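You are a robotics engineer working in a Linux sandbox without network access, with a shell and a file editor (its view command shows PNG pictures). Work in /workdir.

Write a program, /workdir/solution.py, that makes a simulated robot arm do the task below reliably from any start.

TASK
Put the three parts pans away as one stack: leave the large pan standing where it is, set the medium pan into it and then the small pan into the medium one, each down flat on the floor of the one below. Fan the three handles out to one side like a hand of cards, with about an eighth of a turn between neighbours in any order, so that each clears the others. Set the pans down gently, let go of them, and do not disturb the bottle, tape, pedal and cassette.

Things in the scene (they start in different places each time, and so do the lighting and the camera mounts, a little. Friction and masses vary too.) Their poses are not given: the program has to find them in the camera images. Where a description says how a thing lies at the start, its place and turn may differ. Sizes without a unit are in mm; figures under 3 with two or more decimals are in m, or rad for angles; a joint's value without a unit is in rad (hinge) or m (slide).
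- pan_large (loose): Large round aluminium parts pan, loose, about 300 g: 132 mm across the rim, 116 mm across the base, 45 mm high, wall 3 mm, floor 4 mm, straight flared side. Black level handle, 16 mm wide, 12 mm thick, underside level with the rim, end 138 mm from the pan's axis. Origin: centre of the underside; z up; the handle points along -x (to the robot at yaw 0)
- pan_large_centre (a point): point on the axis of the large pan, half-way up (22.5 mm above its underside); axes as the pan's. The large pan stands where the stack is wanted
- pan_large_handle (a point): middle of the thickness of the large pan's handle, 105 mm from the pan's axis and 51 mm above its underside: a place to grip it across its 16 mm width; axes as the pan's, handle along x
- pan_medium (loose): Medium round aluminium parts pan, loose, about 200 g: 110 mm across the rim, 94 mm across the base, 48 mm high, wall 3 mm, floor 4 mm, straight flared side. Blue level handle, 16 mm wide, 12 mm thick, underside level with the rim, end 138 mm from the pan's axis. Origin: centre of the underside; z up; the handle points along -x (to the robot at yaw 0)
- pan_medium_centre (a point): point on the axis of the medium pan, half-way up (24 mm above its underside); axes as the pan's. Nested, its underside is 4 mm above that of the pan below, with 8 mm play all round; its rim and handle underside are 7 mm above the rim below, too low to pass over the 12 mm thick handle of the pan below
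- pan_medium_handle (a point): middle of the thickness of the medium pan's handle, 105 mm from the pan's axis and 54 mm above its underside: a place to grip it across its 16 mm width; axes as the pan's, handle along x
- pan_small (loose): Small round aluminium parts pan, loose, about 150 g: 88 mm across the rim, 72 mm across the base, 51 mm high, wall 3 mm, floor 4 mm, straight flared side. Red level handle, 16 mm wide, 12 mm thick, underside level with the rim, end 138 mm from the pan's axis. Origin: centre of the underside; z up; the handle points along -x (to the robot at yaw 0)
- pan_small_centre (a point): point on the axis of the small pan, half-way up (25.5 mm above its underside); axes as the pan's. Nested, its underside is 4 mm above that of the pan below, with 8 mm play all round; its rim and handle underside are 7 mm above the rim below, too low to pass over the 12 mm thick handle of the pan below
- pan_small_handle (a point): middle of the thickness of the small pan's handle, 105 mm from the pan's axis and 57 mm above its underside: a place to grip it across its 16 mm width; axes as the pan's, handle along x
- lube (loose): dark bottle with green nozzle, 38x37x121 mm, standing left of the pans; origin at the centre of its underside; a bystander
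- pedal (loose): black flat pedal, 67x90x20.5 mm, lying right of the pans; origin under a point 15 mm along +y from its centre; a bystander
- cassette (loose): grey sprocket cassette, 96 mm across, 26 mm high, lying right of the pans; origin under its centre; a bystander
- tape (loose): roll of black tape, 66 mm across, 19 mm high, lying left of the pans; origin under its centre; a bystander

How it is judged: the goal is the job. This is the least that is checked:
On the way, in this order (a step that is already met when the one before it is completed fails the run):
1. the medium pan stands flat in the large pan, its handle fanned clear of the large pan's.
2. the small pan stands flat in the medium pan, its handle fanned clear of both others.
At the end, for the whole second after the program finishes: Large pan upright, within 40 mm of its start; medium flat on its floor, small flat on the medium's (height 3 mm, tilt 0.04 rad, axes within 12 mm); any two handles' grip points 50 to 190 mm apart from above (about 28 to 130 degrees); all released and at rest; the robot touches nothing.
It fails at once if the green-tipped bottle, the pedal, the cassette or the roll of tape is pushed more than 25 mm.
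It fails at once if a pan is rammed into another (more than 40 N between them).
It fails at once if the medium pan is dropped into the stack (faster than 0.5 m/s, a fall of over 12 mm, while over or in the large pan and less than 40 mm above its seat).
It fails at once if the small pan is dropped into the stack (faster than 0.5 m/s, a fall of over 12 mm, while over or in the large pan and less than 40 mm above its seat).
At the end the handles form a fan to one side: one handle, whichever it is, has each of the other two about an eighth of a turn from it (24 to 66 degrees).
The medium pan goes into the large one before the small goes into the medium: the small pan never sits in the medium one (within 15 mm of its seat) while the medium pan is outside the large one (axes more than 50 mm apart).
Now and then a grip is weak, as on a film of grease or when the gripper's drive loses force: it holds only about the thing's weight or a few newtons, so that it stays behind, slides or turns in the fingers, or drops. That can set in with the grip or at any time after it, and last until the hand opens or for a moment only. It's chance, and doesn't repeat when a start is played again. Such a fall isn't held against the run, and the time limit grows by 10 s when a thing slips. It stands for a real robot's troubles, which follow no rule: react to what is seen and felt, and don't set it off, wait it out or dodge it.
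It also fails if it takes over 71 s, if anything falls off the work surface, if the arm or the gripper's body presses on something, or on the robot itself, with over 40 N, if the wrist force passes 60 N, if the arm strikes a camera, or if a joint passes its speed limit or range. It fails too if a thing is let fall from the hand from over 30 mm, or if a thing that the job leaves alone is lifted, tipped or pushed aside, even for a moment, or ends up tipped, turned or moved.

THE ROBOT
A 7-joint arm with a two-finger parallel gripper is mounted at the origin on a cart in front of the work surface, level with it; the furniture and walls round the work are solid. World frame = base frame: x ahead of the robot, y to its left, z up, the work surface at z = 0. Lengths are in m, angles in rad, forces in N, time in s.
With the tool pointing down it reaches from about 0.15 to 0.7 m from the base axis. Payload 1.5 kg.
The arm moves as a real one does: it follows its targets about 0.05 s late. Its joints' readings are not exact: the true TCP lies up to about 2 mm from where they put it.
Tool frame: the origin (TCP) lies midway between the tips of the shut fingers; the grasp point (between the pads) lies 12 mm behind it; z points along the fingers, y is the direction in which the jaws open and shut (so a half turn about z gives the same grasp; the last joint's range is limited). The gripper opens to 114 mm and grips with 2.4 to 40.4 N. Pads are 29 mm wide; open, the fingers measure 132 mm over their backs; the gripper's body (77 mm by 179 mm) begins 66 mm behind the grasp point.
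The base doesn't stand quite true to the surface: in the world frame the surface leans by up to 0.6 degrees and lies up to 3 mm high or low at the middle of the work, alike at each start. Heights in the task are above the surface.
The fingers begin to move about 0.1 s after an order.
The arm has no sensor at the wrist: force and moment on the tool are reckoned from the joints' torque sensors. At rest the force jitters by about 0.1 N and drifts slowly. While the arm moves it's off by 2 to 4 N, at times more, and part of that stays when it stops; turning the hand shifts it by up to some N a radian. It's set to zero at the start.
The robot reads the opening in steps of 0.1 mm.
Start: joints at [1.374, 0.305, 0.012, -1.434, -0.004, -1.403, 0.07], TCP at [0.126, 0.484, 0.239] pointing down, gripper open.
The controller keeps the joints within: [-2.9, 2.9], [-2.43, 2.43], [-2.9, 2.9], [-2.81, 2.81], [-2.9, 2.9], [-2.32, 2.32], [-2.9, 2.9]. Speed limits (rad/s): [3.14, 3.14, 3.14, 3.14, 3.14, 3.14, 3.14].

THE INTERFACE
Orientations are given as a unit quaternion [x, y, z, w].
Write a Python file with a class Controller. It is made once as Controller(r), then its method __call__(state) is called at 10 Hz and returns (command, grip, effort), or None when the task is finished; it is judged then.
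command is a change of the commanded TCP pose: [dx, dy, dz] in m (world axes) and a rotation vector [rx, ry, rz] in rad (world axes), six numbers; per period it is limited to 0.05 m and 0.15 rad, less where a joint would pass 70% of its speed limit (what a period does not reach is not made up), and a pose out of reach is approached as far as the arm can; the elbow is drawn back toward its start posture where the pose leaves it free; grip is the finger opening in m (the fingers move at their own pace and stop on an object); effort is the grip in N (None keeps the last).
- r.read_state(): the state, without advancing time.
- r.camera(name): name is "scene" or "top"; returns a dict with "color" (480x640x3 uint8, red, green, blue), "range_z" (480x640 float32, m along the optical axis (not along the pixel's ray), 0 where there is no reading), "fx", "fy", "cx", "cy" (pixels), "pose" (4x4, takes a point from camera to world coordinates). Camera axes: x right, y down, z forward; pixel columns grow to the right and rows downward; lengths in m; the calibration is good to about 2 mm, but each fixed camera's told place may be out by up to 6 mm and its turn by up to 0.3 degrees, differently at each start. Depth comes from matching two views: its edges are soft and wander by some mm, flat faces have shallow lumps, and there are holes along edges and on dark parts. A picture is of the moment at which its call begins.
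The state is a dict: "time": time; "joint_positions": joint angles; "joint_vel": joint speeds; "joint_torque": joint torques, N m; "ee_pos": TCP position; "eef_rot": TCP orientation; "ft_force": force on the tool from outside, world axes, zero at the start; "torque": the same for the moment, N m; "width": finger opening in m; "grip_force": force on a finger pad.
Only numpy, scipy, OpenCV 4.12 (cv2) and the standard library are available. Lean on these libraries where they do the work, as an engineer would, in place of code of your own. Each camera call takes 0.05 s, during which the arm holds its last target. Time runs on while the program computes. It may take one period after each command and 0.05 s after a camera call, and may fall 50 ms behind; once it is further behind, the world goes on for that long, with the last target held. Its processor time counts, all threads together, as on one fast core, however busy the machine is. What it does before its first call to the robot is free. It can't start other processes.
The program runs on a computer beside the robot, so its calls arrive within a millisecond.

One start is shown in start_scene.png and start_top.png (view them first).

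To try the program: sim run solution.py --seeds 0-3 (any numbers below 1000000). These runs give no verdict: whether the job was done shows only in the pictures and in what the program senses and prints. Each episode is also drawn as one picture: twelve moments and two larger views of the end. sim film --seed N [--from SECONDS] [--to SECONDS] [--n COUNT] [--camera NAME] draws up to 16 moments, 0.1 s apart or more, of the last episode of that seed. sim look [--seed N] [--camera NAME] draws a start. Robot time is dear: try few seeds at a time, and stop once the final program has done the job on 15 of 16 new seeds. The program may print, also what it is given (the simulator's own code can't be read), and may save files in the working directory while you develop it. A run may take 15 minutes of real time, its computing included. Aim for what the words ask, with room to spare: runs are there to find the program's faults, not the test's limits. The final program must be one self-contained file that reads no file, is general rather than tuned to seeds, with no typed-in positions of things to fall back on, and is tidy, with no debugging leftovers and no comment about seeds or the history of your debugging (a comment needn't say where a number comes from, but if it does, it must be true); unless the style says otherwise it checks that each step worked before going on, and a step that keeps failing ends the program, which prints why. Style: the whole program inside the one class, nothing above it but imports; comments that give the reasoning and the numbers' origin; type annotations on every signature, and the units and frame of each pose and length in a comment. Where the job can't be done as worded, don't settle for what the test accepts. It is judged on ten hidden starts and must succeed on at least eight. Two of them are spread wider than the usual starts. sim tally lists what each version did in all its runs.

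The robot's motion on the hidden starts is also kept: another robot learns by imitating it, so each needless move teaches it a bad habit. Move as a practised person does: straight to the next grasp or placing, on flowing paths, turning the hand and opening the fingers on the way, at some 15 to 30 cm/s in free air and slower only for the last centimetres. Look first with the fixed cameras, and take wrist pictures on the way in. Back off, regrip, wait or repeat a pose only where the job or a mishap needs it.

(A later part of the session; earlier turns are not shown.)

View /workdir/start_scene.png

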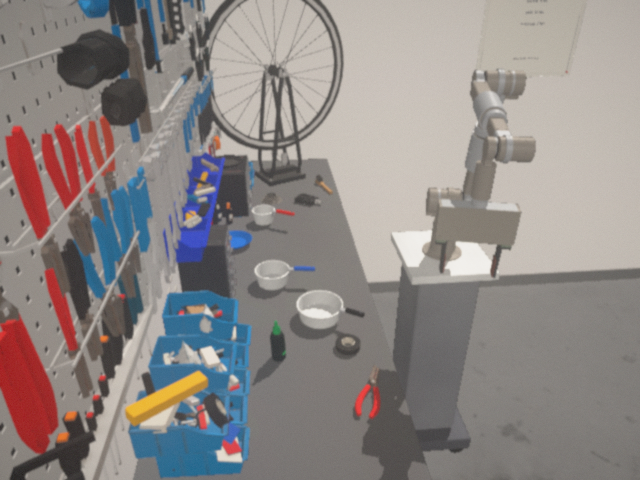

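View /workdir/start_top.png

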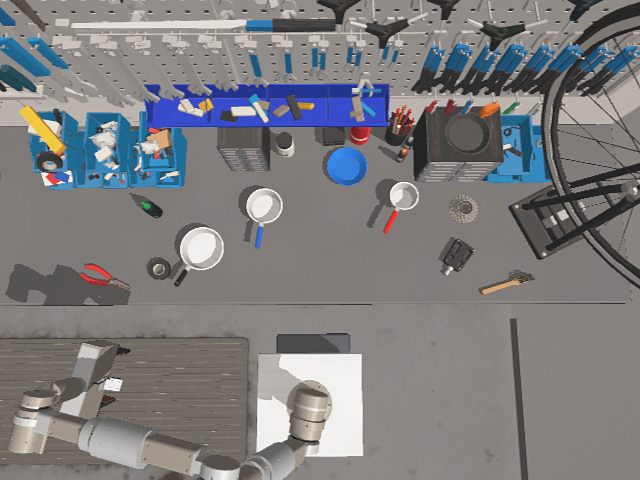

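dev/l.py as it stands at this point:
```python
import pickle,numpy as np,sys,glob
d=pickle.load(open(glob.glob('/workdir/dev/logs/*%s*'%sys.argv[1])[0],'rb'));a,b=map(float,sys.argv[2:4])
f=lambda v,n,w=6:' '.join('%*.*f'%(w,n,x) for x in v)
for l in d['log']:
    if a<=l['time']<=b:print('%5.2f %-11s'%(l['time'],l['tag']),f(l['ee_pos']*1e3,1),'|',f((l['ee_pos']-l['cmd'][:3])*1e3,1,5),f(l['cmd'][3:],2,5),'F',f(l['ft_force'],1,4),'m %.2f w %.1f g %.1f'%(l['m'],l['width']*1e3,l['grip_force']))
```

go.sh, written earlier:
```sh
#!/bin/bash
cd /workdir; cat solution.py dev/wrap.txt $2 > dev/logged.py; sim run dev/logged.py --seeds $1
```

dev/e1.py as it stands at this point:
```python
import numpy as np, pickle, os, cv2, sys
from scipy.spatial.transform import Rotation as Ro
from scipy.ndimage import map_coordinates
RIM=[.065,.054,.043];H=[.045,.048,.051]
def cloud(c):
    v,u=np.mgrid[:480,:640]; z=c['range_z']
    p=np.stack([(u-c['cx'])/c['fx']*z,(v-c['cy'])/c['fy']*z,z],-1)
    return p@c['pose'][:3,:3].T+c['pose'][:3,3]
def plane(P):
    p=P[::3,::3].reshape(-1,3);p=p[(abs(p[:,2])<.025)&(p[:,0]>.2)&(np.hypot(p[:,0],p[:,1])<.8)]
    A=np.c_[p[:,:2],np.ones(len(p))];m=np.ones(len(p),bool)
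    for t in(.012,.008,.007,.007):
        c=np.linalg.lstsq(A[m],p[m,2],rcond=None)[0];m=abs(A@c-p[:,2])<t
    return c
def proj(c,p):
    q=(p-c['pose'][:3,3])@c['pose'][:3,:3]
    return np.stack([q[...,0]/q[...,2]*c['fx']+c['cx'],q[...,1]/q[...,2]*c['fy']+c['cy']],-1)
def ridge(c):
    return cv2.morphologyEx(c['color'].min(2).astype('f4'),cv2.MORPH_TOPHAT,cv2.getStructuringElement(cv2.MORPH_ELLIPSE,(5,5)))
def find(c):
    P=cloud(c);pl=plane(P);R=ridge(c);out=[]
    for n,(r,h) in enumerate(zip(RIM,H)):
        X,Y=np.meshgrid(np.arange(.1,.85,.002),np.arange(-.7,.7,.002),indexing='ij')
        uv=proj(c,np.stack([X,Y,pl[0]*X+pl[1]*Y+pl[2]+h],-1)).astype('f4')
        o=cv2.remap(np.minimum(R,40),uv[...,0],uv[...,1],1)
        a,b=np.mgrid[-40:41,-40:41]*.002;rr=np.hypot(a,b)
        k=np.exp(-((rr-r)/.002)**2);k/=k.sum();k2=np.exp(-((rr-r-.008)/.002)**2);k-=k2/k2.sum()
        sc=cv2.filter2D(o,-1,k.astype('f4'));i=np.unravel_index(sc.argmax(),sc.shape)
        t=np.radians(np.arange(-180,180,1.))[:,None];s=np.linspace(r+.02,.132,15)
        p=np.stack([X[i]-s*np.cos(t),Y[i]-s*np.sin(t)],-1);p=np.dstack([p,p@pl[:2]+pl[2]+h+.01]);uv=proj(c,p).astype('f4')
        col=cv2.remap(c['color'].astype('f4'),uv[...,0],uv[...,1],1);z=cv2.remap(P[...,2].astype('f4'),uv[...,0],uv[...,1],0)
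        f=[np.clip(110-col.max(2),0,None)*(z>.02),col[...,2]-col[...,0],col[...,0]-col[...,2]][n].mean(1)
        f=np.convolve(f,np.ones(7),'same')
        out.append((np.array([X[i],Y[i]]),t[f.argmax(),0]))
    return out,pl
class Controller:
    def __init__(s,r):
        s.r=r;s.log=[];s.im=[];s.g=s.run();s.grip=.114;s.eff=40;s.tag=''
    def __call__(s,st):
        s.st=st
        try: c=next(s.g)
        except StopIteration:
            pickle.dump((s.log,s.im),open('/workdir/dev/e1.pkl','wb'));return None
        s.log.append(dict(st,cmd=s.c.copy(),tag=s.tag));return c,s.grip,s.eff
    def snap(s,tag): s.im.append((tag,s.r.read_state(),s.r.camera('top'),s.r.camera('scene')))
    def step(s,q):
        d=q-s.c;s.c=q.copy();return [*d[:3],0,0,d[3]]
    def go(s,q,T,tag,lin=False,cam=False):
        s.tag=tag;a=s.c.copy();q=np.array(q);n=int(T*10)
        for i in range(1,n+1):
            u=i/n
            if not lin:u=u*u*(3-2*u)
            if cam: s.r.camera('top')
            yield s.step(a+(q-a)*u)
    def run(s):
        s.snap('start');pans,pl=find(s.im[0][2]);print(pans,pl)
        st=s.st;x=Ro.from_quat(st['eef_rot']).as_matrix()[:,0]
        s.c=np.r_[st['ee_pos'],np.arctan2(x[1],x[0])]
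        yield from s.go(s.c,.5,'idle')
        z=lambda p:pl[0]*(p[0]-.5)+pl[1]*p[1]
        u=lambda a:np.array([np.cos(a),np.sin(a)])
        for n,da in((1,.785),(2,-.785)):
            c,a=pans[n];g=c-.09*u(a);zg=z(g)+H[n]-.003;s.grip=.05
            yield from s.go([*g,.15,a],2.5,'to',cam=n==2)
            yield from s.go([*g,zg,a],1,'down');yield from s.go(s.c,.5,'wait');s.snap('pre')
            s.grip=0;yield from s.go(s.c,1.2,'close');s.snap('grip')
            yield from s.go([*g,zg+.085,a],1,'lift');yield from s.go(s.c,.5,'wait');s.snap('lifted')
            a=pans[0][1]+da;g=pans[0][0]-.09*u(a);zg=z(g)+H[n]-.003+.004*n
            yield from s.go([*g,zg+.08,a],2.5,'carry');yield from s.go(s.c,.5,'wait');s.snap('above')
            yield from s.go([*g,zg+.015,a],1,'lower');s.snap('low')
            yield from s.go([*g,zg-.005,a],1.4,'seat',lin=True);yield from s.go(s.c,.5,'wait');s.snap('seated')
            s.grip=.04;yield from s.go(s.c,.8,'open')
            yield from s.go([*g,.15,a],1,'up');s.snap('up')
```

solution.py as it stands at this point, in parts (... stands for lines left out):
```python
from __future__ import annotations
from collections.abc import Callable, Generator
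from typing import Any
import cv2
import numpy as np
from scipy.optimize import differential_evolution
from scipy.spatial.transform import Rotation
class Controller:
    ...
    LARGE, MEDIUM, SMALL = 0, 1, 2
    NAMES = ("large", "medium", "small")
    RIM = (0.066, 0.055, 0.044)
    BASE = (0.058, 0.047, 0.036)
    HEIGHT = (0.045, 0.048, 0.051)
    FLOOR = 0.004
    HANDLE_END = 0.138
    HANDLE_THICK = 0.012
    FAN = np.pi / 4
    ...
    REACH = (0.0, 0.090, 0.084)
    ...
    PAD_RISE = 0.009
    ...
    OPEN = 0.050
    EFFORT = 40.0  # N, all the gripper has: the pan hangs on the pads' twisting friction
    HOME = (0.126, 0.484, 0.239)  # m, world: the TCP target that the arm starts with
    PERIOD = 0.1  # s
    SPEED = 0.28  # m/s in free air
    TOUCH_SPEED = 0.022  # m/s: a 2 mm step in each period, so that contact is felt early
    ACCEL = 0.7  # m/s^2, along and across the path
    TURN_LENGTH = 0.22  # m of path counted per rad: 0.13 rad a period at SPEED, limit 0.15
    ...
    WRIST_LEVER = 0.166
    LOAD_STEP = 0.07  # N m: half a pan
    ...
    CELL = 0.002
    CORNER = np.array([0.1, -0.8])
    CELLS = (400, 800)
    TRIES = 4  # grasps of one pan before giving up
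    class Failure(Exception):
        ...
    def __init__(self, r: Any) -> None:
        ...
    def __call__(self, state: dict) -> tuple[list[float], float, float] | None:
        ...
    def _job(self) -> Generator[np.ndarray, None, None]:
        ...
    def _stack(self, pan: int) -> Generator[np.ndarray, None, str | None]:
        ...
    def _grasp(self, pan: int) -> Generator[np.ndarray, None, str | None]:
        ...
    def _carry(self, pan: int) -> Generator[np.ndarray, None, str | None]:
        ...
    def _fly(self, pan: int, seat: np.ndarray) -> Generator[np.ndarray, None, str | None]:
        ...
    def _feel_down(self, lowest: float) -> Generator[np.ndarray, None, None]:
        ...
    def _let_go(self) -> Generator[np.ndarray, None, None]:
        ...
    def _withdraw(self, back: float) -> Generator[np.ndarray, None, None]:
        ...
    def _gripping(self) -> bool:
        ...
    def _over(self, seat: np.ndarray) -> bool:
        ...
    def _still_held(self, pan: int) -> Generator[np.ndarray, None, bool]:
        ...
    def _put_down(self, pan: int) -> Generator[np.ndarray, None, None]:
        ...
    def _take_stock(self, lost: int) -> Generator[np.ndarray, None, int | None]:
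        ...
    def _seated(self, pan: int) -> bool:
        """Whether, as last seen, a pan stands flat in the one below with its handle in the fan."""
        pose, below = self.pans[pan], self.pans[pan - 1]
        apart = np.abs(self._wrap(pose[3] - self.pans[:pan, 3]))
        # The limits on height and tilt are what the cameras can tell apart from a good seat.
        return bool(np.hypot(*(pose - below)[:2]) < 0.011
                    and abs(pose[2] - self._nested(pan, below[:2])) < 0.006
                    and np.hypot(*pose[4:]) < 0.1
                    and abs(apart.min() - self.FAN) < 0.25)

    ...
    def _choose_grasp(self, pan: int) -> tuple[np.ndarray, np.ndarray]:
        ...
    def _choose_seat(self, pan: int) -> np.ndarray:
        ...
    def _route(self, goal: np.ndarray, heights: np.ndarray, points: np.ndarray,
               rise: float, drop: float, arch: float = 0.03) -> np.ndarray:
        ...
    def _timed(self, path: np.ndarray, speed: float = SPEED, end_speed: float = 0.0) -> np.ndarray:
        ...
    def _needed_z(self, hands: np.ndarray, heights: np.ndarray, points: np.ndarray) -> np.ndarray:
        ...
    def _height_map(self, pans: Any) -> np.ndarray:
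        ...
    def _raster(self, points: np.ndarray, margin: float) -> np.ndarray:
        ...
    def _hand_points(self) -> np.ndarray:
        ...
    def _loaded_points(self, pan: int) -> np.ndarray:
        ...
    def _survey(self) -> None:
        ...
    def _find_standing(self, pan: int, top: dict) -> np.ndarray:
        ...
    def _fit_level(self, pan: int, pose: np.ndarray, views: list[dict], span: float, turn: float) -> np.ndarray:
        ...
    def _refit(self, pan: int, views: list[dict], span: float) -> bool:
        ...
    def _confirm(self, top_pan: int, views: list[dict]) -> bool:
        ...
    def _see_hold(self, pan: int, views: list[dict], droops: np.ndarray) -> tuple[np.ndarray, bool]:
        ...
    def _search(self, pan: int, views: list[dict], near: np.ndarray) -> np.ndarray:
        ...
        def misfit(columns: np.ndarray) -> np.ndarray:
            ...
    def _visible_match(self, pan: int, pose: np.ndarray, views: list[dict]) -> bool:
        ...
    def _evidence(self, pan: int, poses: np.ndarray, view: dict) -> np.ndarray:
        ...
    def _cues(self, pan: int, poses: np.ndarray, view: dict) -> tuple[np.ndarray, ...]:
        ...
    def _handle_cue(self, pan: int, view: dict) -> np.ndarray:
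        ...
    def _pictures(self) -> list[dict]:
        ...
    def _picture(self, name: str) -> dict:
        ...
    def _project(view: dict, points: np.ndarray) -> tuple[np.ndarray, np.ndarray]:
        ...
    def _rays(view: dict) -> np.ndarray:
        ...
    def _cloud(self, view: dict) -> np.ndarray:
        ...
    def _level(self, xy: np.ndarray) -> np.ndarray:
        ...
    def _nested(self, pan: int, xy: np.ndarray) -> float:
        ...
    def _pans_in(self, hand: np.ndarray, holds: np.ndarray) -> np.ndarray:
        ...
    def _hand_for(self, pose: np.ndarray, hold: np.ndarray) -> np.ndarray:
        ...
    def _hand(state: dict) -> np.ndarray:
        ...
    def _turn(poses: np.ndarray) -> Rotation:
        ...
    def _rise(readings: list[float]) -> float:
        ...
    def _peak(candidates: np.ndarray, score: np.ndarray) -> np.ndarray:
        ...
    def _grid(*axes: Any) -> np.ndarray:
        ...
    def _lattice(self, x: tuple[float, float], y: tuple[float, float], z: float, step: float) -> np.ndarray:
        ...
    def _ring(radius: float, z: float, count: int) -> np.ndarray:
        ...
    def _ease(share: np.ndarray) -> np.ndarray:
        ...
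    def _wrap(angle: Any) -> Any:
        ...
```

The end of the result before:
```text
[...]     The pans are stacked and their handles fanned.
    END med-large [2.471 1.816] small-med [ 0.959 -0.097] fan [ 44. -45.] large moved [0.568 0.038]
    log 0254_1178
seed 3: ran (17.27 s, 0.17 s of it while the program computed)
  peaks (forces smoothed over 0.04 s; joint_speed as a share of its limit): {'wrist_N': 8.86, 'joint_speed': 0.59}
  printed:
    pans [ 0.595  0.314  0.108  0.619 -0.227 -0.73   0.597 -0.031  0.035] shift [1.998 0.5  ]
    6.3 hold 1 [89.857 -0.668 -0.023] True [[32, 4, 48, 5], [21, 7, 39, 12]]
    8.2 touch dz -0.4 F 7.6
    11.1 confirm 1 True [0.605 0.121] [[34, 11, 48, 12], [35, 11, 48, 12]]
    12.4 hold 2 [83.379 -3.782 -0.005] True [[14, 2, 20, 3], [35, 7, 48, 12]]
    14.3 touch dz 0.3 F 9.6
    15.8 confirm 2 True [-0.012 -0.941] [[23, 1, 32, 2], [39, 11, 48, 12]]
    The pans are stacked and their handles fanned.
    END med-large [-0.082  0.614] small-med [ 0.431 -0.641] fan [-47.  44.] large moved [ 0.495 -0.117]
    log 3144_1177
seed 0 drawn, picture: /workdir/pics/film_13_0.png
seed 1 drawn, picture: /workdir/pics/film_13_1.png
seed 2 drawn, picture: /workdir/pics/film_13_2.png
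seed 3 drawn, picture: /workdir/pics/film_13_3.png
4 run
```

```bash
cd /workdir; rm dev/logs/3696* dev/logs/0254*; python3 - <<'E'
s=open('solution.py').read()
def rep(a,b):
    global s
    assert s.count(a)==1,a
    s=s.replace(a,b)
rep("""        apart = np.abs(self._wrap(pose[3] - self.pans[:pan, 3]))
""","""        gaps = np.diff(np.sort(self._wrap(self.pans[:pan + 1, 3] - self.pans[self.LARGE, 3])))
        if pan == self.MEDIUM and gaps[0] > 1.5 * self.FAN:
            gaps /= 2  # the small pan's handle will go between the two
""")
rep("abs(apart.min() - self.FAN) < 0.25)","np.all(np.abs(gaps - self.FAN) < 0.25))")
open('solution.py','w').write(s)
s=open('dev/wrap.txt').read()
rep("views=s.views,","")
rep("s.views.append(dict(v)); return v","s.views.append(dict(v)); return v")
rep("        return out\n    def _survey","""            for k in range(0,len(s.views),8):
                pickle.dump([dict({a:b for a,b in v.items() if a not in('rim',0,1,2)},range_z=v['range_z'].astype('f2')) for v in s.views[k:k+8]],open('/workdir/dev/logs/v%s.%d'%(name,k//8),'wb'))
        return out
    def _survey""")
rep("clutter=s.clutter","clutter=s.clutter,contrast=s.contrast")
open('dev/wrap.txt','w').write(s)
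E
sed -i "s#logs/\*%s\*'#logs/*%s*.pkl'#" dev/l.py; dev/go.sh 1-2 | tee dev/out.txt; for n in $(grep ' log ' dev/out.txt | awk '{print $2}'); do python3 dev/l.py $n 2 11; echo; done
```

```text
seed 1: ran (22.11 s, 0.61 s of it while the program computed)
  peaks (forces smoothed over 0.04 s; joint_speed as a share of its limit): {'wrist_N': 8.49, 'joint_speed': 0.7}
  printed:
    pans [ 0.514  0.37   0.706  0.596 -0.282 -0.47   0.591  0.109 -0.12 ] shift [5.007 2.74 ]
    5.3 fly: the grip gave way 0.015912 19.47980046272278
    5.5 hold 1 [93.31   8.187  0.224] True [[20, 0, 27, 3], [26, 4, 48, 12]]
    6.8 fly: its weight went off the hand 0.01581 40.000444650650024
    7.0 hold 1 [91.501  8.42   0.21 ] True [[34, 1, 48, 4], [35, 5, 48, 12]]
    8.4 hold 1 [90.392  8.388  0.188] True [[37, 3, 48, 4], [30, 6, 41, 12]]
    8.9 fly: its weight went off the hand 0.01581 40.00065207481384
    9.1 hold 1 [90.098  8.094  0.188] True [[35, 3, 48, 6], [22, 6, 38, 12]]
    10.9 s, medium pan: its weight went off the hand; looking again
    12.8 confirm 1 False [ -5.665 -21.534] [[10, 6, 48, 12], [31, 11, 48, 12]]
    search 1 [ 0.506  0.36   0.056 -0.838 -0.005  0.024] [[34, 11, 48, 12], [35, 11, 48, 12]]
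    15.2 confirm 1 True [-4.774 -6.349] [[34, 11, 48, 12], [32, 11, 48, 12]]
    16.5 hold 2 [83.834  8.36  -0.009] True [[27, 6, 37, 7], [44, 8, 48, 12]]
    16.7 fly: its weight went off the hand 0.01581 39.921167492866516
    16.9 hold 2 [84.121  8.354 -0.013] True [[28, 6, 37, 8], [44, 8, 48, 12]]
    17.6 hold 2 [84.214  8.238 -0.019] True [[27, 6, 41, 6], [44, 8, 48, 12]]
    19.1 touch dz -1.2 F 4.5
    20.6 confirm 2 True [ 2.552 -0.226] [[31, 5, 48, 6], [37, 12, 48, 12]]
    The pans are stacked and their handles fanned.
    END med-large [-4.58  -7.112] small-med [2.42 1.21] fan [-94. -46.] large moved [-3.265 -2.198]
    log 3696_1260
seed 2: ran (16.65 s, 0.15 s of it while the program computed)
  peaks (forces smoothed over 0.04 s; joint_speed as a share of its limit): {'wrist_N': 5.69, 'joint_speed': 0.56}
  printed:
    pans [ 0.597  0.025 -0.113  0.571  0.423 -0.282  0.631 -0.254 -0.653] shift [-3.001  6.223]
    4.7 hold 1 [94.966  5.223 -0.046] True [[17, 1, 22, 2], [34, 6, 48, 12]]
    5.5 fly: its weight went off the hand 0.01581 39.76346790790558
    7.8 touch dz -3.7 F 6.0
    10.2 confirm 1 True [ 3.758 -1.106] [[37, 11, 48, 12], [29, 10, 48, 12]]
    11.7 hold 2 [86.544  5.089  0.013] True [[21, 1, 26, 5], [20, 7, 48, 12]]
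    13.7 touch dz -4.1 F 4.8
    15.2 confirm 2 True [0.323 3.539] [[35, 4, 48, 6], [33, 11, 48, 12]]
    The pans are stacked and their handles fanned.
    END med-large [ 3.454 -0.795] small-med [-0.14   3.855] fan [ 46. -45.] large moved [ 0.366 -0.204]
    log 0254_1263
seed 1 drawn, picture: /workdir/pics/film_15_1.png
seed 2 drawn, picture: /workdir/pics/film_15_2.png
2 run
 2.07 _grasp       325.7  109.0  166.3 | -20.7  35.2   6.3  0.21  0.00 F -2.6 -0.4 -1.3 m 0.28 w 50.0 g 0.0
 2.17 _grasp       336.4   84.3  160.7 | -23.0  34.7   5.5  0.14  0.00 F -2.8  1.2 -1.7 m 0.20 w 50.0 g 0.0
 2.27 _grasp       349.5   60.8  155.8 | -22.8  35.3   5.6  0.06  0.00 F -3.3  0.5 -0.2 m 0.41 w 50.0 g 0.0
 2.37 _grasp       363.1   37.5  151.0 | -22.1  36.1   5.9 -0.01  0.00 F -3.1  1.1 -0.8 m 0.37 w 50.0 g 0.0
 2.47 _grasp       376.0   14.4  146.0 | -22.1  37.0   6.1 -0.08  0.00 F -3.4  0.7 -0.3 m 0.45 w 50.0 g 0.0
 2.57 _grasp       389.1   -9.0  140.9 | -21.9  37.7   6.3 -0.15  0.00 F -2.4  0.6 -0.9 m 0.30 w 50.0 g 0.0
 2.67 _grasp       402.2  -32.8  135.7 | -21.7  37.8   6.6 -0.21  0.00 F -3.6  1.5 -0.1 m 0.52 w 50.0 g 0.0
 2.77 _grasp       415.0  -58.1  130.6 | -21.8  36.6   7.3 -0.27  0.00 F -4.4  2.0  0.4 m 0.69 w 50.0 g 0.0
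 2.87 _grasp       427.9  -82.4  125.1 | -21.7  36.2   7.8 -0.32  0.00 F -3.5  1.7  0.5 m 0.60 w 50.0 g 0.0
 2.97 _grasp       441.3 -106.0  119.3 | -21.2  36.5   8.3 -0.37  0.00 F -4.0  2.3  0.2 m 0.67 w 50.0 g 0.0
 3.07 _grasp       454.3 -129.8  113.2 | -21.0  36.4   9.1 -0.41  0.00 F -4.4  2.5  0.1 m 0.72 w 50.0 g 0.0
 3.17 _grasp       467.2 -153.4  106.7 | -20.7  36.3  10.1 -0.45  0.00 F -4.3  2.1 -0.3 m 0.64 w 50.0 g 0.0
 3.27 _grasp       480.0 -177.0   99.6 | -19.0  33.4  10.7 -0.47  0.00 F -5.4  1.8  0.9 m 0.91 w 50.0 g 0.0
 3.37 _grasp       491.6 -199.9   91.9 | -15.6  25.8  10.2 -0.47  0.00 F -4.2  3.9  0.3 m 0.80 w 50.0 g 0.0
 3.47 _grasp       499.9 -220.1   84.4 | -13.0  16.3   9.9 -0.47  0.00 F -4.0  1.0 -0.2 m 0.51 w 50.0 g 0.0
 3.57 _grasp       506.9 -231.9   77.2 |  -8.6   9.1  11.6 -0.47  0.00 F -3.9  1.8  0.5 m 0.66 w 50.0 g 0.0
 3.67 _grasp       511.3 -240.1   69.4 |  -4.2   0.9  11.9 -0.47  0.00 F -3.9  1.9  1.2 m 0.72 w 50.0 g 0.0
 3.77 _grasp       515.2 -242.2   61.7 |  -0.3  -1.2  10.4 -0.47  0.00 F -4.2  3.8 -1.3 m 0.73 w 50.0 g 0.0
 3.87 _grasp       516.7 -240.9   55.0 |   1.3   0.1   8.4 -0.47  0.00 F -4.3  2.1  0.4 m 0.75 w 50.0 g 0.0
 3.97 _grasp       517.1 -239.5   49.2 |   1.7   1.5   4.6 -0.47  0.00 F -4.2  1.8 -0.4 m 0.63 w 50.0 g 0.0
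 4.07 _grasp       517.0 -238.5   45.3 |   1.6   2.5   0.7 -0.47  0.00 F -3.5  3.5 -1.0 m 0.61 w 50.0 g 0.0
 4.17 _grasp       516.0 -239.9   43.3 |   0.6   1.1  -1.3 -0.47  0.00 F -3.7  2.6  0.1 m 0.67 w 50.0 g 0.0
 4.27 _grasp       515.1 -240.5   41.6 |  -0.3   0.5  -3.0 -0.47  0.00 F -4.0  2.2  0.0 m 0.67 w 43.0 g 0.0
 4.37 _grasp       514.7 -240.8   41.2 |  -0.7   0.2  -3.4 -0.47  0.00 F -4.8  2.7 -1.3 m 0.69 w 32.2 g 0.2
 4.47 _grasp       514.7 -241.3   41.9 |  -0.7  -0.3  -2.7 -0.47  0.00 F -4.5  1.1 -1.1 m 0.57 w 21.0 g 0.1
 4.57 _fly         514.7 -241.3   42.5 |  -0.8  -0.3  -5.6 -0.47  0.00 F -1.0  4.1 -2.6 m 0.27 w 15.8 g 39.8
 4.67 _fly         512.6 -241.0   44.2 |  -2.8  -0.0 -14.2 -0.47  0.00 F -3.6  3.3 -2.9 m 0.42 w 15.8 g 39.8
 4.77 _fly         511.2 -240.3   50.0 |  -3.9  -2.6 -24.1 -0.47  0.00 F -3.4  2.4 -2.7 m 0.45 w 15.8 g 39.8
 4.87 _fly         510.8 -239.7   63.5 |  -3.4 -13.0 -24.6 -0.48  0.00 F -4.1  1.2 -2.8 m 0.40 w 15.8 g 39.8
 4.97 _fly         512.2 -235.4   80.5 |  -0.2 -28.6 -20.5 -0.48  0.00 F -3.3 -0.5 -2.4 m 0.23 w 15.8 g 39.8
 5.07 _fly         512.6 -219.7   96.1 |   2.4 -38.6 -15.0 -0.49  0.00 F -3.3  0.6 -2.2 m 0.24 w 15.8 g 39.8
 5.17 _fly         512.5 -196.2  108.5 |   4.6 -42.0  -9.7 -0.51  0.00 F -2.8  1.8 -1.8 m 0.37 w 15.8 g 39.8
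 5.27 _still_held  512.6 -169.3  117.7 |   4.7 -15.1  -0.5 -0.51  0.00 F -3.9  2.3 -1.1 m 0.65 w 15.9 g 19.5
 5.37 _still_held  511.1 -145.5  120.1 |   3.3   8.7   1.9 -0.51  0.00 F -3.4  9.1 -1.9 m 0.70 w 15.8 g 40.0
 5.47 _still_held  510.8 -154.2  120.5 |   3.0   0.0   2.2 -0.51  0.00 F -2.6  2.3 -2.0 m 0.37 w 15.8 g 40.0
 5.67 _fly         507.8 -154.2  118.7 |   0.0   0.0  -2.9 -0.51  0.00 F -4.0  1.7 -2.4 m 0.41 w 15.8 g 40.0
 5.77 _fly         508.2 -152.4  118.8 |   0.4   1.8 -12.3 -0.51  0.00 F -3.0  0.8 -1.8 m 0.37 w 15.8 g 40.0
 5.87 _fly         504.8 -151.9  123.3 |  -2.3  -5.0 -13.9 -0.51 -0.00 F -5.3  2.3 -4.3 m 0.38 w 15.8 g 40.0
 5.97 _fly         506.3 -154.0  132.6 |   0.7 -22.2  -7.2 -0.51 -0.01 F -4.3  1.1 -2.4 m 0.50 w 15.8 g 40.0
 6.07 _fly         506.5 -145.6  139.7 |   3.1 -35.5  -2.1 -0.52 -0.01 F -2.7  0.1 -1.6 m 0.26 w 15.8 g 40.0
 6.17 _fly         504.8 -123.9  142.2 |   4.1 -40.5  -1.2 -0.54 -0.02 F -4.0  0.1 -1.5 m 0.35 w 15.8 g 40.0
 6.27 _fly         502.8  -99.8  144.1 |   4.8 -43.4  -0.4 -0.55 -0.03 F -4.5  0.6 -2.9 m 0.40 w 15.8 g 40.0
 6.37 _fly         500.3  -71.3  145.5 |   5.0 -41.9   0.2 -0.57 -0.04 F -2.8  0.7 -3.5 m 0.14 w 15.8 g 40.0
 6.47 _fly         497.8  -42.9  146.5 |   5.2 -40.5   0.6 -0.59 -0.05 F -3.0  0.9 -3.4 m 0.17 w 15.8 g 40.0
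 6.57 _fly         495.2  -14.6  147.2 |   5.3 -39.2   0.9 -0.61 -0.06 F -3.4  1.7 -2.7 m 0.29 w 15.8 g 40.0
 6.67 _fly         492.4   12.2  147.8 |   5.3 -39.3   1.2 -0.63 -0.08 F -4.0  1.8 -1.5 m 0.47 w 15.8 g 40.0
 6.77 _still_held  489.6   39.2  148.1 |   2.5 -12.4   1.6 -0.63 -0.08 F -3.3  2.4 -1.9 m 0.41 w 15.8 g 40.0
 6.87 _still_held  487.9   58.9  147.8 |   0.8   7.3   1.2 -0.63 -0.08 F -3.4  7.6 -3.2 m 0.53 w 15.8 g 40.0
 6.97 _still_held  488.3   50.1  147.9 |   1.2  -1.4   1.3 -0.63 -0.08 F -1.9  3.1 -3.5 m 0.18 w 15.8 g 40.0
 7.17 _fly         487.5   52.4  147.0 |   0.3   0.8  -3.1 -0.63 -0.08 F -4.1  3.6 -3.7 m 0.42 w 15.8 g 40.0
 7.27 _fly         486.7   51.6  147.3 |  -0.4  -0.0 -12.2 -0.63 -0.08 F -3.6  1.7 -2.5 m 0.38 w 15.8 g 40.0
 7.37 _fly         483.6   50.4  151.6 |  -2.7  -9.7  -9.7 -0.63 -0.08 F -3.9  1.7 -2.5 m 0.34 w 15.8 g 40.0
 7.47 _fly         487.0   49.9  159.7 |   2.2 -26.1  -1.0 -0.64 -0.08 F -3.6  0.5 -2.5 m 0.41 w 15.8 g 40.0
 7.57 _fly         485.2   61.3  160.6 |   2.7 -37.5   0.7 -0.65 -0.09 F -4.3  1.8 -2.1 m 0.46 w 15.8 g 40.0
 7.67 _fly         483.6   85.3  160.4 |   3.8 -40.9   1.5 -0.67 -0.10 F -2.7  3.1 -2.4 m 0.38 w 15.8 g 40.0
 7.77 _fly         480.7  110.1  160.8 |   3.6 -43.6   2.9 -0.68 -0.11 F -3.9  1.4 -1.9 m 0.42 w 15.8 g 40.0
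 7.87 _fly         478.4  138.7  160.4 |   4.0 -42.5   3.5 -0.71 -0.12 F -2.6  2.4 -3.8 m 0.18 w 15.8 g 40.0
 7.97 _fly         475.7  166.8  159.6 |   4.0 -41.9   3.7 -0.73 -0.13 F -2.7  1.2 -2.9 m 0.12 w 15.8 g 40.0
 8.07 _fly         473.1  194.5  158.7 |   4.1 -41.7   3.8 -0.75 -0.14 F -4.5  2.6 -1.4 m 0.56 w 15.8 g 40.0
 8.17 _fly         470.5  221.9  157.8 |   4.2 -41.8   4.0 -0.77 -0.16 F -3.3  1.6 -2.5 m 0.23 w 15.8 g 40.0
 8.27 _fly         468.0  249.3  156.8 |   4.5 -41.9   4.8 -0.79 -0.17 F -4.9  2.2 -2.8 m 0.45 w 15.8 g 40.0
 8.42 _fly         464.7  275.7  156.0 |   3.1 -42.1   6.7 -0.81 -0.18 F -6.0 -1.4 -0.8 m 0.47 w 15.8 g 40.0
 8.57 _fly         462.7  303.1  153.6 |   3.7 -42.0   8.1 -0.83 -0.19 F -4.7 -1.7 -0.7 m 0.26 w 15.8 g 40.0
 8.67 _fly         462.2  329.6  149.8 |   5.9 -42.5   9.8 -0.85 -0.20 F -4.3  1.3 -1.9 m 0.28 w 15.8 g 40.0
 8.77 _fly         459.1  360.9  145.1 |   5.4 -37.2  13.2 -0.86 -0.21 F -2.2  4.7 -2.2 m 0.41 w 15.8 g 40.0
 8.87 _still_held  454.7  389.4  138.1 |   1.0  -8.7   6.2 -0.86 -0.21 F -5.5  3.8 -3.0 m 0.50 w 15.8 g 40.0
 8.97 _still_held  449.7  406.1  131.4 |  -4.0   8.0  -0.5 -0.86 -0.21 F -5.6  7.7 -4.9 m 0.53 w 15.8 g 40.0
 9.07 _still_held  452.4  397.2  132.9 |  -1.3  -0.9   1.0 -0.86 -0.21 F -3.6  1.9 -1.9 m 0.33 w 15.8 g 40.0
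 9.27 _put_down    454.5  398.4  132.6 |   0.8   0.4   4.1 -0.86 -0.21 F -4.5  4.4 -4.0 m 0.52 w 15.8 g 40.0
 9.37 _put_down    454.3  398.9  131.2 |   0.6   0.8  10.3 -0.86 -0.21 F -4.5  2.1 -2.5 m 0.36 w 15.8 g 40.0
 9.47 _put_down    455.7  400.0  126.7 |   2.0   1.9  13.5 -0.86 -0.21 F -2.5  2.7 -2.5 m 0.21 w 15.8 g 40.0
 9.57 _put_down    455.1  398.7  117.4 |   1.4   0.7  12.1 -0.86 -0.21 F -3.6  2.7 -2.4 m 0.32 w 15.8 g 40.0
 9.67 _put_down    455.3  397.5  108.8 |   1.6  -0.6  11.3 -0.86 -0.21 F -3.2  3.1 -2.6 m 0.32 w 15.8 g 40.0
 9.77 _put_down    455.2  396.9  100.8 |   1.5  -1.2  11.0 -0.86 -0.21 F -6.0  2.6 -1.5 m 0.60 w 15.8 g 40.0
 9.87 _put_down    454.5  397.6   92.8 |   0.8  -0.4  10.8 -0.86 -0.21 F -4.5  3.0 -3.2 m 0.43 w 15.8 g 40.0
 9.97 _put_down    454.8  396.7   87.6 |   1.1  -1.3  13.4 -0.86 -0.21 F -4.5  3.7  4.2 m 1.00 w 15.8 g 40.0
10.07 _put_down    454.3  399.1   81.6 |   0.6   1.0  15.2 -0.86 -0.21 F -4.2  4.4  6.8 m 1.07 w 15.8 g 40.0
10.17 _put_down    453.8  401.6   74.1 |   0.1   3.6  15.2 -0.86 -0.21 F -3.9  5.7  7.7 m 1.09 w 16.0 g 40.0
10.27 _put_down    454.2  403.2   66.3 |   0.5   5.2  13.4 -0.86 -0.21 F -4.5  4.9  6.7 m 1.06 w 16.2 g 40.0
10.37 _put_down    454.2  403.3   59.4 |   0.5   5.2  11.0 -0.86 -0.21 F -3.3  5.5  6.6 m 1.06 w 16.3 g 40.0
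10.47 _put_down    454.2  403.3   54.0 |   0.5   5.3   7.7 -0.86 -0.21 F -3.2  7.0  6.4 m 1.22 w 16.4 g 40.0
10.57 _let_go      454.2  403.4   50.6 |   0.5   5.3   4.3 -0.86 -0.21 F -4.5  6.2  5.3 m 1.23 w 16.5 g 40.0
10.67 _let_go      454.3  403.4   49.7 |   0.6   5.3   3.4 -0.86 -0.21 F -3.7  5.7  5.2 m 1.09 w 16.5 g 40.0
10.77 _let_go      451.9  400.5   46.8 |  -1.8   2.5   0.5 -0.86 -0.21 F -5.1  3.0 -0.8 m 0.73 w 23.5 g 0.0
10.87 _withdraw    452.8  399.8   46.0 |  -0.9   1.8  -3.6 -0.86 -0.21 F -4.1  4.7  2.5 m 0.82 w 34.3 g 3.0
10.97 _withdraw    453.3  395.3   47.5 |  -0.4  -2.8 -11.6 -0.86 -0.21 F -5.2  3.8  9.5 m 0.87 w 45.4 g 4.6

 2.05 _grasp       480.0  444.7   81.3 |  -4.8  -3.8  13.1 -0.28  0.00 F -1.4 -2.4 -0.6 m 0.17 w 50.0 g 0.0
 2.15 _grasp       485.3  445.3   71.7 |   0.5  -3.2  11.7 -0.28  0.00 F -1.6 -1.6  0.3 m 0.23 w 50.0 g 0.0
 2.25 _grasp       487.0  448.8   64.4 |   2.2   0.3  10.6 -0.28  0.00 F -3.1 -0.3  0.6 m 0.59 w 50.0 g 0.0
 2.35 _grasp       485.2  449.5   57.4 |   0.4   1.0   8.2 -0.28  0.00 F -1.1 -1.4 -0.2 m 0.10 w 50.0 g 0.0
 2.45 _grasp       484.1  449.4   51.6 |  -0.7   0.9   4.5 -0.28  0.00 F -1.6 -0.5 -1.3 m 0.25 w 50.0 g 0.0
 2.55 _grasp       484.4  449.4   47.9 |  -0.4   0.9   0.8 -0.28  0.00 F -1.9 -0.1 -1.5 m 0.36 w 50.0 g 0.0
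 2.65 _grasp       484.9  448.9   46.2 |   0.0   0.4  -0.9 -0.28  0.00 F -0.8 -1.4  0.0 m 0.05 w 50.0 g 0.0
 2.75 _grasp       485.1  448.5   45.0 |   0.3  -0.0  -2.1 -0.28  0.00 F  0.1 -0.4  1.2 m -0.07 w 43.0 g 0.0
 2.85 _grasp       484.8  448.1   43.9 |  -0.1  -0.4  -3.3 -0.28  0.00 F -2.0 -1.1 -0.3 m 0.32 w 32.2 g 0.0
 2.95 _grasp       483.7  446.8   43.2 |  -1.1  -1.7  -3.9 -0.28  0.00 F -1.1 -0.8 -1.7 m 0.20 w 21.0 g 0.1
 3.05 _fly         485.0  448.2   43.8 |   0.2  -0.3  -6.7 -0.28  0.00 F -2.0 -1.4 -1.3 m 0.18 w 15.8 g 39.7
 3.15 _fly         483.4  448.3   45.4 |  -1.5  -0.2 -15.1 -0.28  0.00 F  0.0 -1.0 -1.8 m -0.23 w 15.8 g 39.6
 3.25 _fly         481.1  446.1   51.0 |  -4.0   1.0 -23.7 -0.28  0.00 F -1.0 -1.6 -3.3 m -0.09 w 15.8 g 39.6
 3.35 _fly         482.0  445.7   64.2 |  -4.0  11.5 -22.3 -0.27  0.00 F -0.1 -1.1 -3.2 m -0.19 w 15.8 g 39.6
 3.45 _fly         483.3  443.8   80.8 |  -4.4  29.2 -16.1 -0.24  0.00 F -2.1  2.4 -2.5 m 0.12 w 15.8 g 39.6
 3.55 _fly         486.9  429.1   94.0 |  -3.1  40.2 -10.7 -0.20  0.00 F -1.5  0.8 -1.7 m 0.10 w 15.8 g 39.6
 3.65 _fly         488.3  403.5  103.3 |  -3.9  41.3  -6.6 -0.15  0.00 F -1.5 -0.1 -3.4 m 0.11 w 15.8 g 39.6
 3.75 _fly         491.7  375.9  110.2 |  -3.0  40.8  -3.3 -0.09  0.00 F -2.1 -0.4 -1.2 m 0.31 w 15.8 g 39.6
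 3.85 _fly         494.6  347.9  114.6 |  -2.4  39.8  -1.3 -0.03  0.00 F -0.0 -0.9 -0.9 m -0.18 w 15.8 g 39.6
 3.95 _fly         497.6  319.6  117.5 |  -1.7  38.7  -0.0  0.04  0.00 F -1.3 -1.0 -1.8 m 0.12 w 15.8 g 39.6
 4.05 _fly         500.4  291.5  119.5 |  -1.3  37.8   1.0  0.11  0.00 F -0.3 -1.3 -2.2 m -0.09 w 15.8 g 39.6
 4.15 _fly         502.4  264.7  120.8 |  -1.6  38.1   1.8  0.18  0.00 F -1.9 -1.3 -3.6 m 0.26 w 15.8 g 39.6
 4.25 _fly         504.8  237.3  121.5 |  -1.6  37.9   2.4  0.25  0.00 F  0.8 -0.8 -2.6 m -0.30 w 15.8 g 39.6
 4.35 _fly         507.0  210.0  121.8 |  -1.7  37.9   2.9  0.32  0.00 F -0.5 -0.5 -2.2 m -0.05 w 15.8 g 39.6
 4.45 _fly         509.3  182.7  121.7 |  -1.8  37.8   3.2  0.39  0.00 F -0.2  0.7 -2.8 m -0.16 w 15.8 g 39.6
 4.55 _fly         511.6  155.4  121.5 |  -1.8  37.7   3.5  0.45  0.00 F -0.5 -0.7 -2.0 m -0.01 w 15.8 g 39.6
 4.70 _fly         515.2  130.2  121.0 |   0.1  42.7   3.9  0.51  0.00 F  0.4  3.5 -4.1 m -0.35 w 15.8 g 39.7
 4.85 _fly         515.6  102.8  120.1 |  -1.9  45.4   4.3  0.57  0.00 F -0.0  1.5 -2.8 m -0.10 w 15.8 g 39.8
 4.95 _fly         517.3   72.7  119.2 |  -2.6  43.7   5.3  0.62  0.00 F -0.6 -0.8 -2.8 m -0.03 w 15.8 g 39.8
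 5.05 _fly         520.1   39.1  117.9 |  -2.1  36.7   6.9  0.65  0.00 F -0.7 -2.7 -2.6 m 0.12 w 15.8 g 39.8
 5.15 _fly         522.6   13.1  117.4 |  -1.3  31.7  10.2  0.67  0.00 F -0.2 -0.3 -1.4 m -0.02 w 15.8 g 39.8
 5.25 _fly         524.1  -12.2  114.9 |  -1.1  20.3  12.6  0.67  0.00 F  0.3 -2.4 -3.1 m -0.05 w 15.8 g 39.8
 5.35 _fly         525.1  -29.3  110.5 |  -0.6   8.5  17.5  0.67  0.00 F -2.6 -0.6 -1.0 m 0.30 w 15.8 g 39.8
 5.45 _feel_down   527.6  -39.3  103.6 |   2.0  -1.5  12.7  0.67  0.00 F -0.2 -2.2 -2.4 m 0.10 w 15.8 g 39.8
 5.55 _feel_down   526.3  -39.1   95.0 |   0.7  -1.3   6.3  0.67  0.00 F -0.3 -1.3 -1.5 m 0.08 w 15.8 g 39.8
 5.65 _feel_down   526.5  -37.3   91.5 |   0.9   0.5   5.0  0.67  0.00 F  0.1 -1.0 -1.4 m 0.00 w 15.8 g 39.8
 5.75 _feel_down   526.2  -36.8   88.3 |   0.6   1.0   4.1  0.67  0.00 F -1.1 -1.7 -2.1 m 0.21 w 15.8 g 39.8
 5.85 _feel_down   526.0  -37.4   85.4 |   0.3   0.4   3.4  0.67  0.00 F -0.4 -1.0 -1.4 m 0.05 w 15.8 g 39.8
 5.95 _feel_down   525.8  -37.7   82.8 |   0.1   0.1   3.0  0.67  0.00 F -0.2 -0.5 -2.0 m -0.09 w 15.8 g 39.8
 6.05 _feel_down   525.7  -37.6   80.5 |   0.1   0.2   2.8  0.67  0.00 F -1.0 -0.4 -1.8 m 0.04 w 15.8 g 39.8
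 6.15 _feel_down   525.7  -37.7   78.2 |   0.1   0.1   2.7  0.67  0.00 F  0.3 -0.8 -1.6 m -0.10 w 15.8 g 39.8
 6.25 _feel_down   525.7  -37.7   75.9 |   0.1   0.1   2.7  0.67  0.00 F  1.1 -1.6 -1.9 m -0.13 w 15.8 g 39.8
 6.35 _feel_down   525.7  -37.7   73.7 |   0.0   0.1   2.7  0.67  0.00 F -0.1 -2.4 -2.2 m 0.16 w 15.8 g 39.8
 6.45 _feel_down   525.7  -37.7   71.5 |   0.0   0.1   2.7  0.67  0.00 F -1.9 -0.9 -1.7 m 0.27 w 15.8 g 39.8
 6.55 _feel_down   525.7  -37.7   69.3 |   0.0   0.1   2.7  0.67  0.00 F -1.0 -1.6 -1.6 m 0.23 w 15.8 g 39.8
 6.65 _feel_down   525.7  -37.7   67.1 |   0.0   0.1   2.7  0.67  0.00 F -0.7 -0.1 -1.2 m -0.03 w 15.8 g 39.8
 6.75 _feel_down   525.7  -37.7   64.9 |   0.0   0.1   2.7  0.67  0.00 F  1.0 -0.7 -1.9 m -0.22 w 15.8 g 39.8
 6.85 _feel_down   525.7  -37.7   62.7 |   0.0   0.1   2.7  0.67  0.00 F  0.2 -0.8 -1.3 m -0.09 w 15.8 g 39.8
 6.95 _feel_down   525.7  -37.8   60.6 |   0.0  -0.0   2.7  0.67  0.00 F -0.9 -0.3 -1.2 m 0.02 w 15.8 g 39.8
 7.05 _feel_down   525.7  -37.9   58.4 |   0.0  -0.1   2.7  0.67  0.00 F -1.0 -1.3 -1.3 m 0.15 w 15.8 g 39.8
 7.15 _feel_down   525.7  -38.0   56.2 |   0.0  -0.2   2.7  0.67  0.00 F -0.3 -0.3 -1.1 m -0.09 w 15.8 g 39.8
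 7.25 _feel_down   525.7  -38.0   54.0 |   0.0  -0.2   2.7  0.67  0.00 F -2.4 -1.0 -1.2 m 0.34 w 15.8 g 39.8
 7.35 _feel_down   525.7  -38.0   51.8 |   0.0  -0.2   2.7  0.67  0.00 F -1.1  0.7 -2.2 m -0.09 w 15.8 g 39.8
 7.45 _feel_down   525.7  -38.0   49.6 |   0.0  -0.2   2.7  0.67  0.00 F -0.7 -0.5 -2.5 m 0.02 w 15.8 g 39.8
 7.55 _feel_down   525.7  -38.0   47.4 |   0.0  -0.2   2.7  0.67  0.00 F -2.0 -1.9 -1.4 m 0.39 w 15.8 g 39.8
 7.65 _feel_down   526.5  -38.5   46.5 |   0.8  -0.7   0.0  0.67  0.00 F -2.4 -1.7  4.1 m 0.41 w 15.8 g 39.8
 7.75 _let_go      526.9  -38.6   46.3 |   1.2  -0.8  -0.1  0.67  0.00 F -1.5 -1.4  4.5 m 0.34 w 15.8 g 39.8
 7.85 _let_go      526.8  -38.5   46.4 |   1.2  -0.7  -0.1  0.67  0.00 F -1.6 -0.9  3.9 m 0.41 w 15.8 g 39.8
 7.95 _let_go      527.3  -38.4   45.9 |   1.7  -0.6  -0.6  0.67  0.00 F -1.0 -2.5  1.0 m 0.42 w 22.7 g 0.0
 8.05 _grasp       527.1  -38.3   45.9 |   1.5  -0.5  -4.1  0.67  0.00 F  0.1 -0.6  0.7 m 0.01 w 33.6 g 0.0
 8.15 _grasp       525.1  -38.2   45.8 |  -0.5  -0.4 -14.4  0.67  0.00 F -0.8 -1.8 -0.0 m 0.35 w 44.8 g 0.0
 8.25 _grasp       520.9  -38.1   49.9 |  -5.0   0.7 -26.2  0.67  0.00 F -0.6 -0.3 -0.9 m 0.09 w 49.4 g 0.0
 8.35 _grasp       522.4  -38.4   64.0 |  -5.3   8.3 -24.5  0.63  0.00 F -1.2 -0.7 -0.5 m 0.24 w 49.9 g 0.0
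 8.45 _grasp       526.6  -39.1   79.4 |  -4.1  20.5 -17.0  0.55  0.00 F  0.7  1.3 -0.7 m -0.05 w 50.0 g 0.0
 8.55 _grasp       528.4  -49.7   89.8 |  -5.6  24.0 -11.0  0.43  0.00 F -1.4 -1.0 -1.6 m 0.37 w 50.0 g 0.0
 8.65 _grasp       532.3  -64.3   98.5 |  -4.9  23.1  -4.7  0.31  0.00 F -0.3 -1.0  0.5 m 0.13 w 50.0 g 0.0
 8.75 _grasp       536.1  -78.7  102.6 |  -4.0  21.3  -1.8  0.18  0.00 F -0.2 -1.5 -1.7 m 0.12 w 50.0 g 0.0
 8.85 _grasp       539.0  -92.3  104.4 |  -4.0  19.8  -0.5  0.05  0.00 F -1.6 -0.4  0.7 m 0.31 w 50.0 g 0.0
 8.95 _grasp       541.7 -105.3  105.2 |  -4.0  18.8   0.2 -0.07  0.00 F -1.9 -0.1 -1.0 m 0.39 w 50.0 g 0.0
 9.05 _grasp       544.5 -117.6  105.5 |  -4.1  18.7   0.8 -0.20  0.00 F -0.3 -0.8  0.4 m 0.03 w 50.0 g 0.0
 9.15 _grasp       547.4 -129.5  105.3 |  -4.2  19.7   1.5 -0.32  0.00 F -0.3 -0.5 -0.8 m 0.04 w 50.0 g 0.0
 9.25 _grasp       550.5 -141.3  104.7 |  -4.4  22.1   2.9 -0.45  0.00 F -0.7 -0.1 -0.9 m 0.14 w 50.0 g 0.0
 9.35 _grasp       554.1 -153.0  103.2 |  -4.3  25.3   5.2 -0.56  0.00 F -1.6  0.9  1.3 m 0.33 w 50.0 g 0.0
 9.45 _grasp       557.6 -168.1  100.4 |  -4.2  24.7   9.7 -0.64  0.00 F -2.2 -1.5  1.2 m 0.21 w 50.0 g 0.0
 9.55 _grasp       561.2 -183.1   94.9 |  -2.7  18.4  15.1 -0.65  0.00 F -1.4  0.2  0.5 m 0.27 w 50.0 g 0.0
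 9.65 _grasp       562.8 -197.0   85.8 |  -1.5   6.3  16.4 -0.65  0.00 F -1.0 -1.2  1.1 m 0.01 w 50.0 g 0.0
 9.75 _grasp       563.4 -207.7   75.9 |  -0.8  -4.5  14.6 -0.65  0.00 F -3.0 -2.0  1.3 m 0.31 w 50.0 g 0.0
 9.85 _grasp       565.6 -204.4   66.3 |   1.3  -1.2  11.1 -0.65  0.00 F -1.7 -1.6 -1.4 m 0.06 w 50.0 g 0.0
 9.95 _grasp       566.3 -201.2   58.5 |   2.0   2.0   8.0 -0.65  0.00 F -1.5 -0.1  0.2 m 0.20 w 50.0 g 0.0
10.05 _grasp       565.8 -201.1   52.7 |   1.6   2.2   4.2 -0.65  0.00 F -1.2 -0.2 -0.3 m 0.13 w 50.0 g 0.0
10.15 _grasp       564.9 -202.2   49.1 |   0.7   1.0   0.6 -0.65  0.00 F -2.3 -1.5 -1.2 m 0.16 w 50.0 g 0.0
10.25 _grasp       564.6 -202.9   47.7 |   0.4   0.4  -0.8 -0.65  0.00 F -2.0 -1.8 -0.7 m 0.09 w 50.0 g 0.0
10.45 _grasp       564.1 -203.5   46.6 |  -0.2  -0.2  -1.8 -0.65  0.00 F -1.1 -1.0 -0.7 m 0.05 w 32.2 g 0.0
10.55 _grasp       563.6 -203.4   45.6 |  -0.6  -0.1  -2.8 -0.65  0.00 F -2.1 -1.6  0.1 m 0.12 w 21.0 g 0.1
10.65 _fly         563.7 -203.5   45.3 |  -0.6  -0.3  -6.6 -0.65  0.00 F  0.0  1.3  0.0 m 0.06 w 15.8 g 39.8
10.75 _fly         562.7 -203.4   46.6 |  -1.6  -0.2 -15.4 -0.65  0.00 F -0.7 -2.2 -2.8 m -0.26 w 15.8 g 39.8
10.85 _fly         558.6 -201.7   52.3 |  -5.6  -0.1 -26.7 -0.65  0.00 F -3.4 -0.9 -3.8 m 0.06 w 15.8 g 39.8
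10.95 _fly         559.8 -201.9   66.8 |  -4.0  -8.1 -30.8 -0.66  0.00 F -0.8 -0.8 -3.7 m -0.14 w 15.8 g 39.8
```

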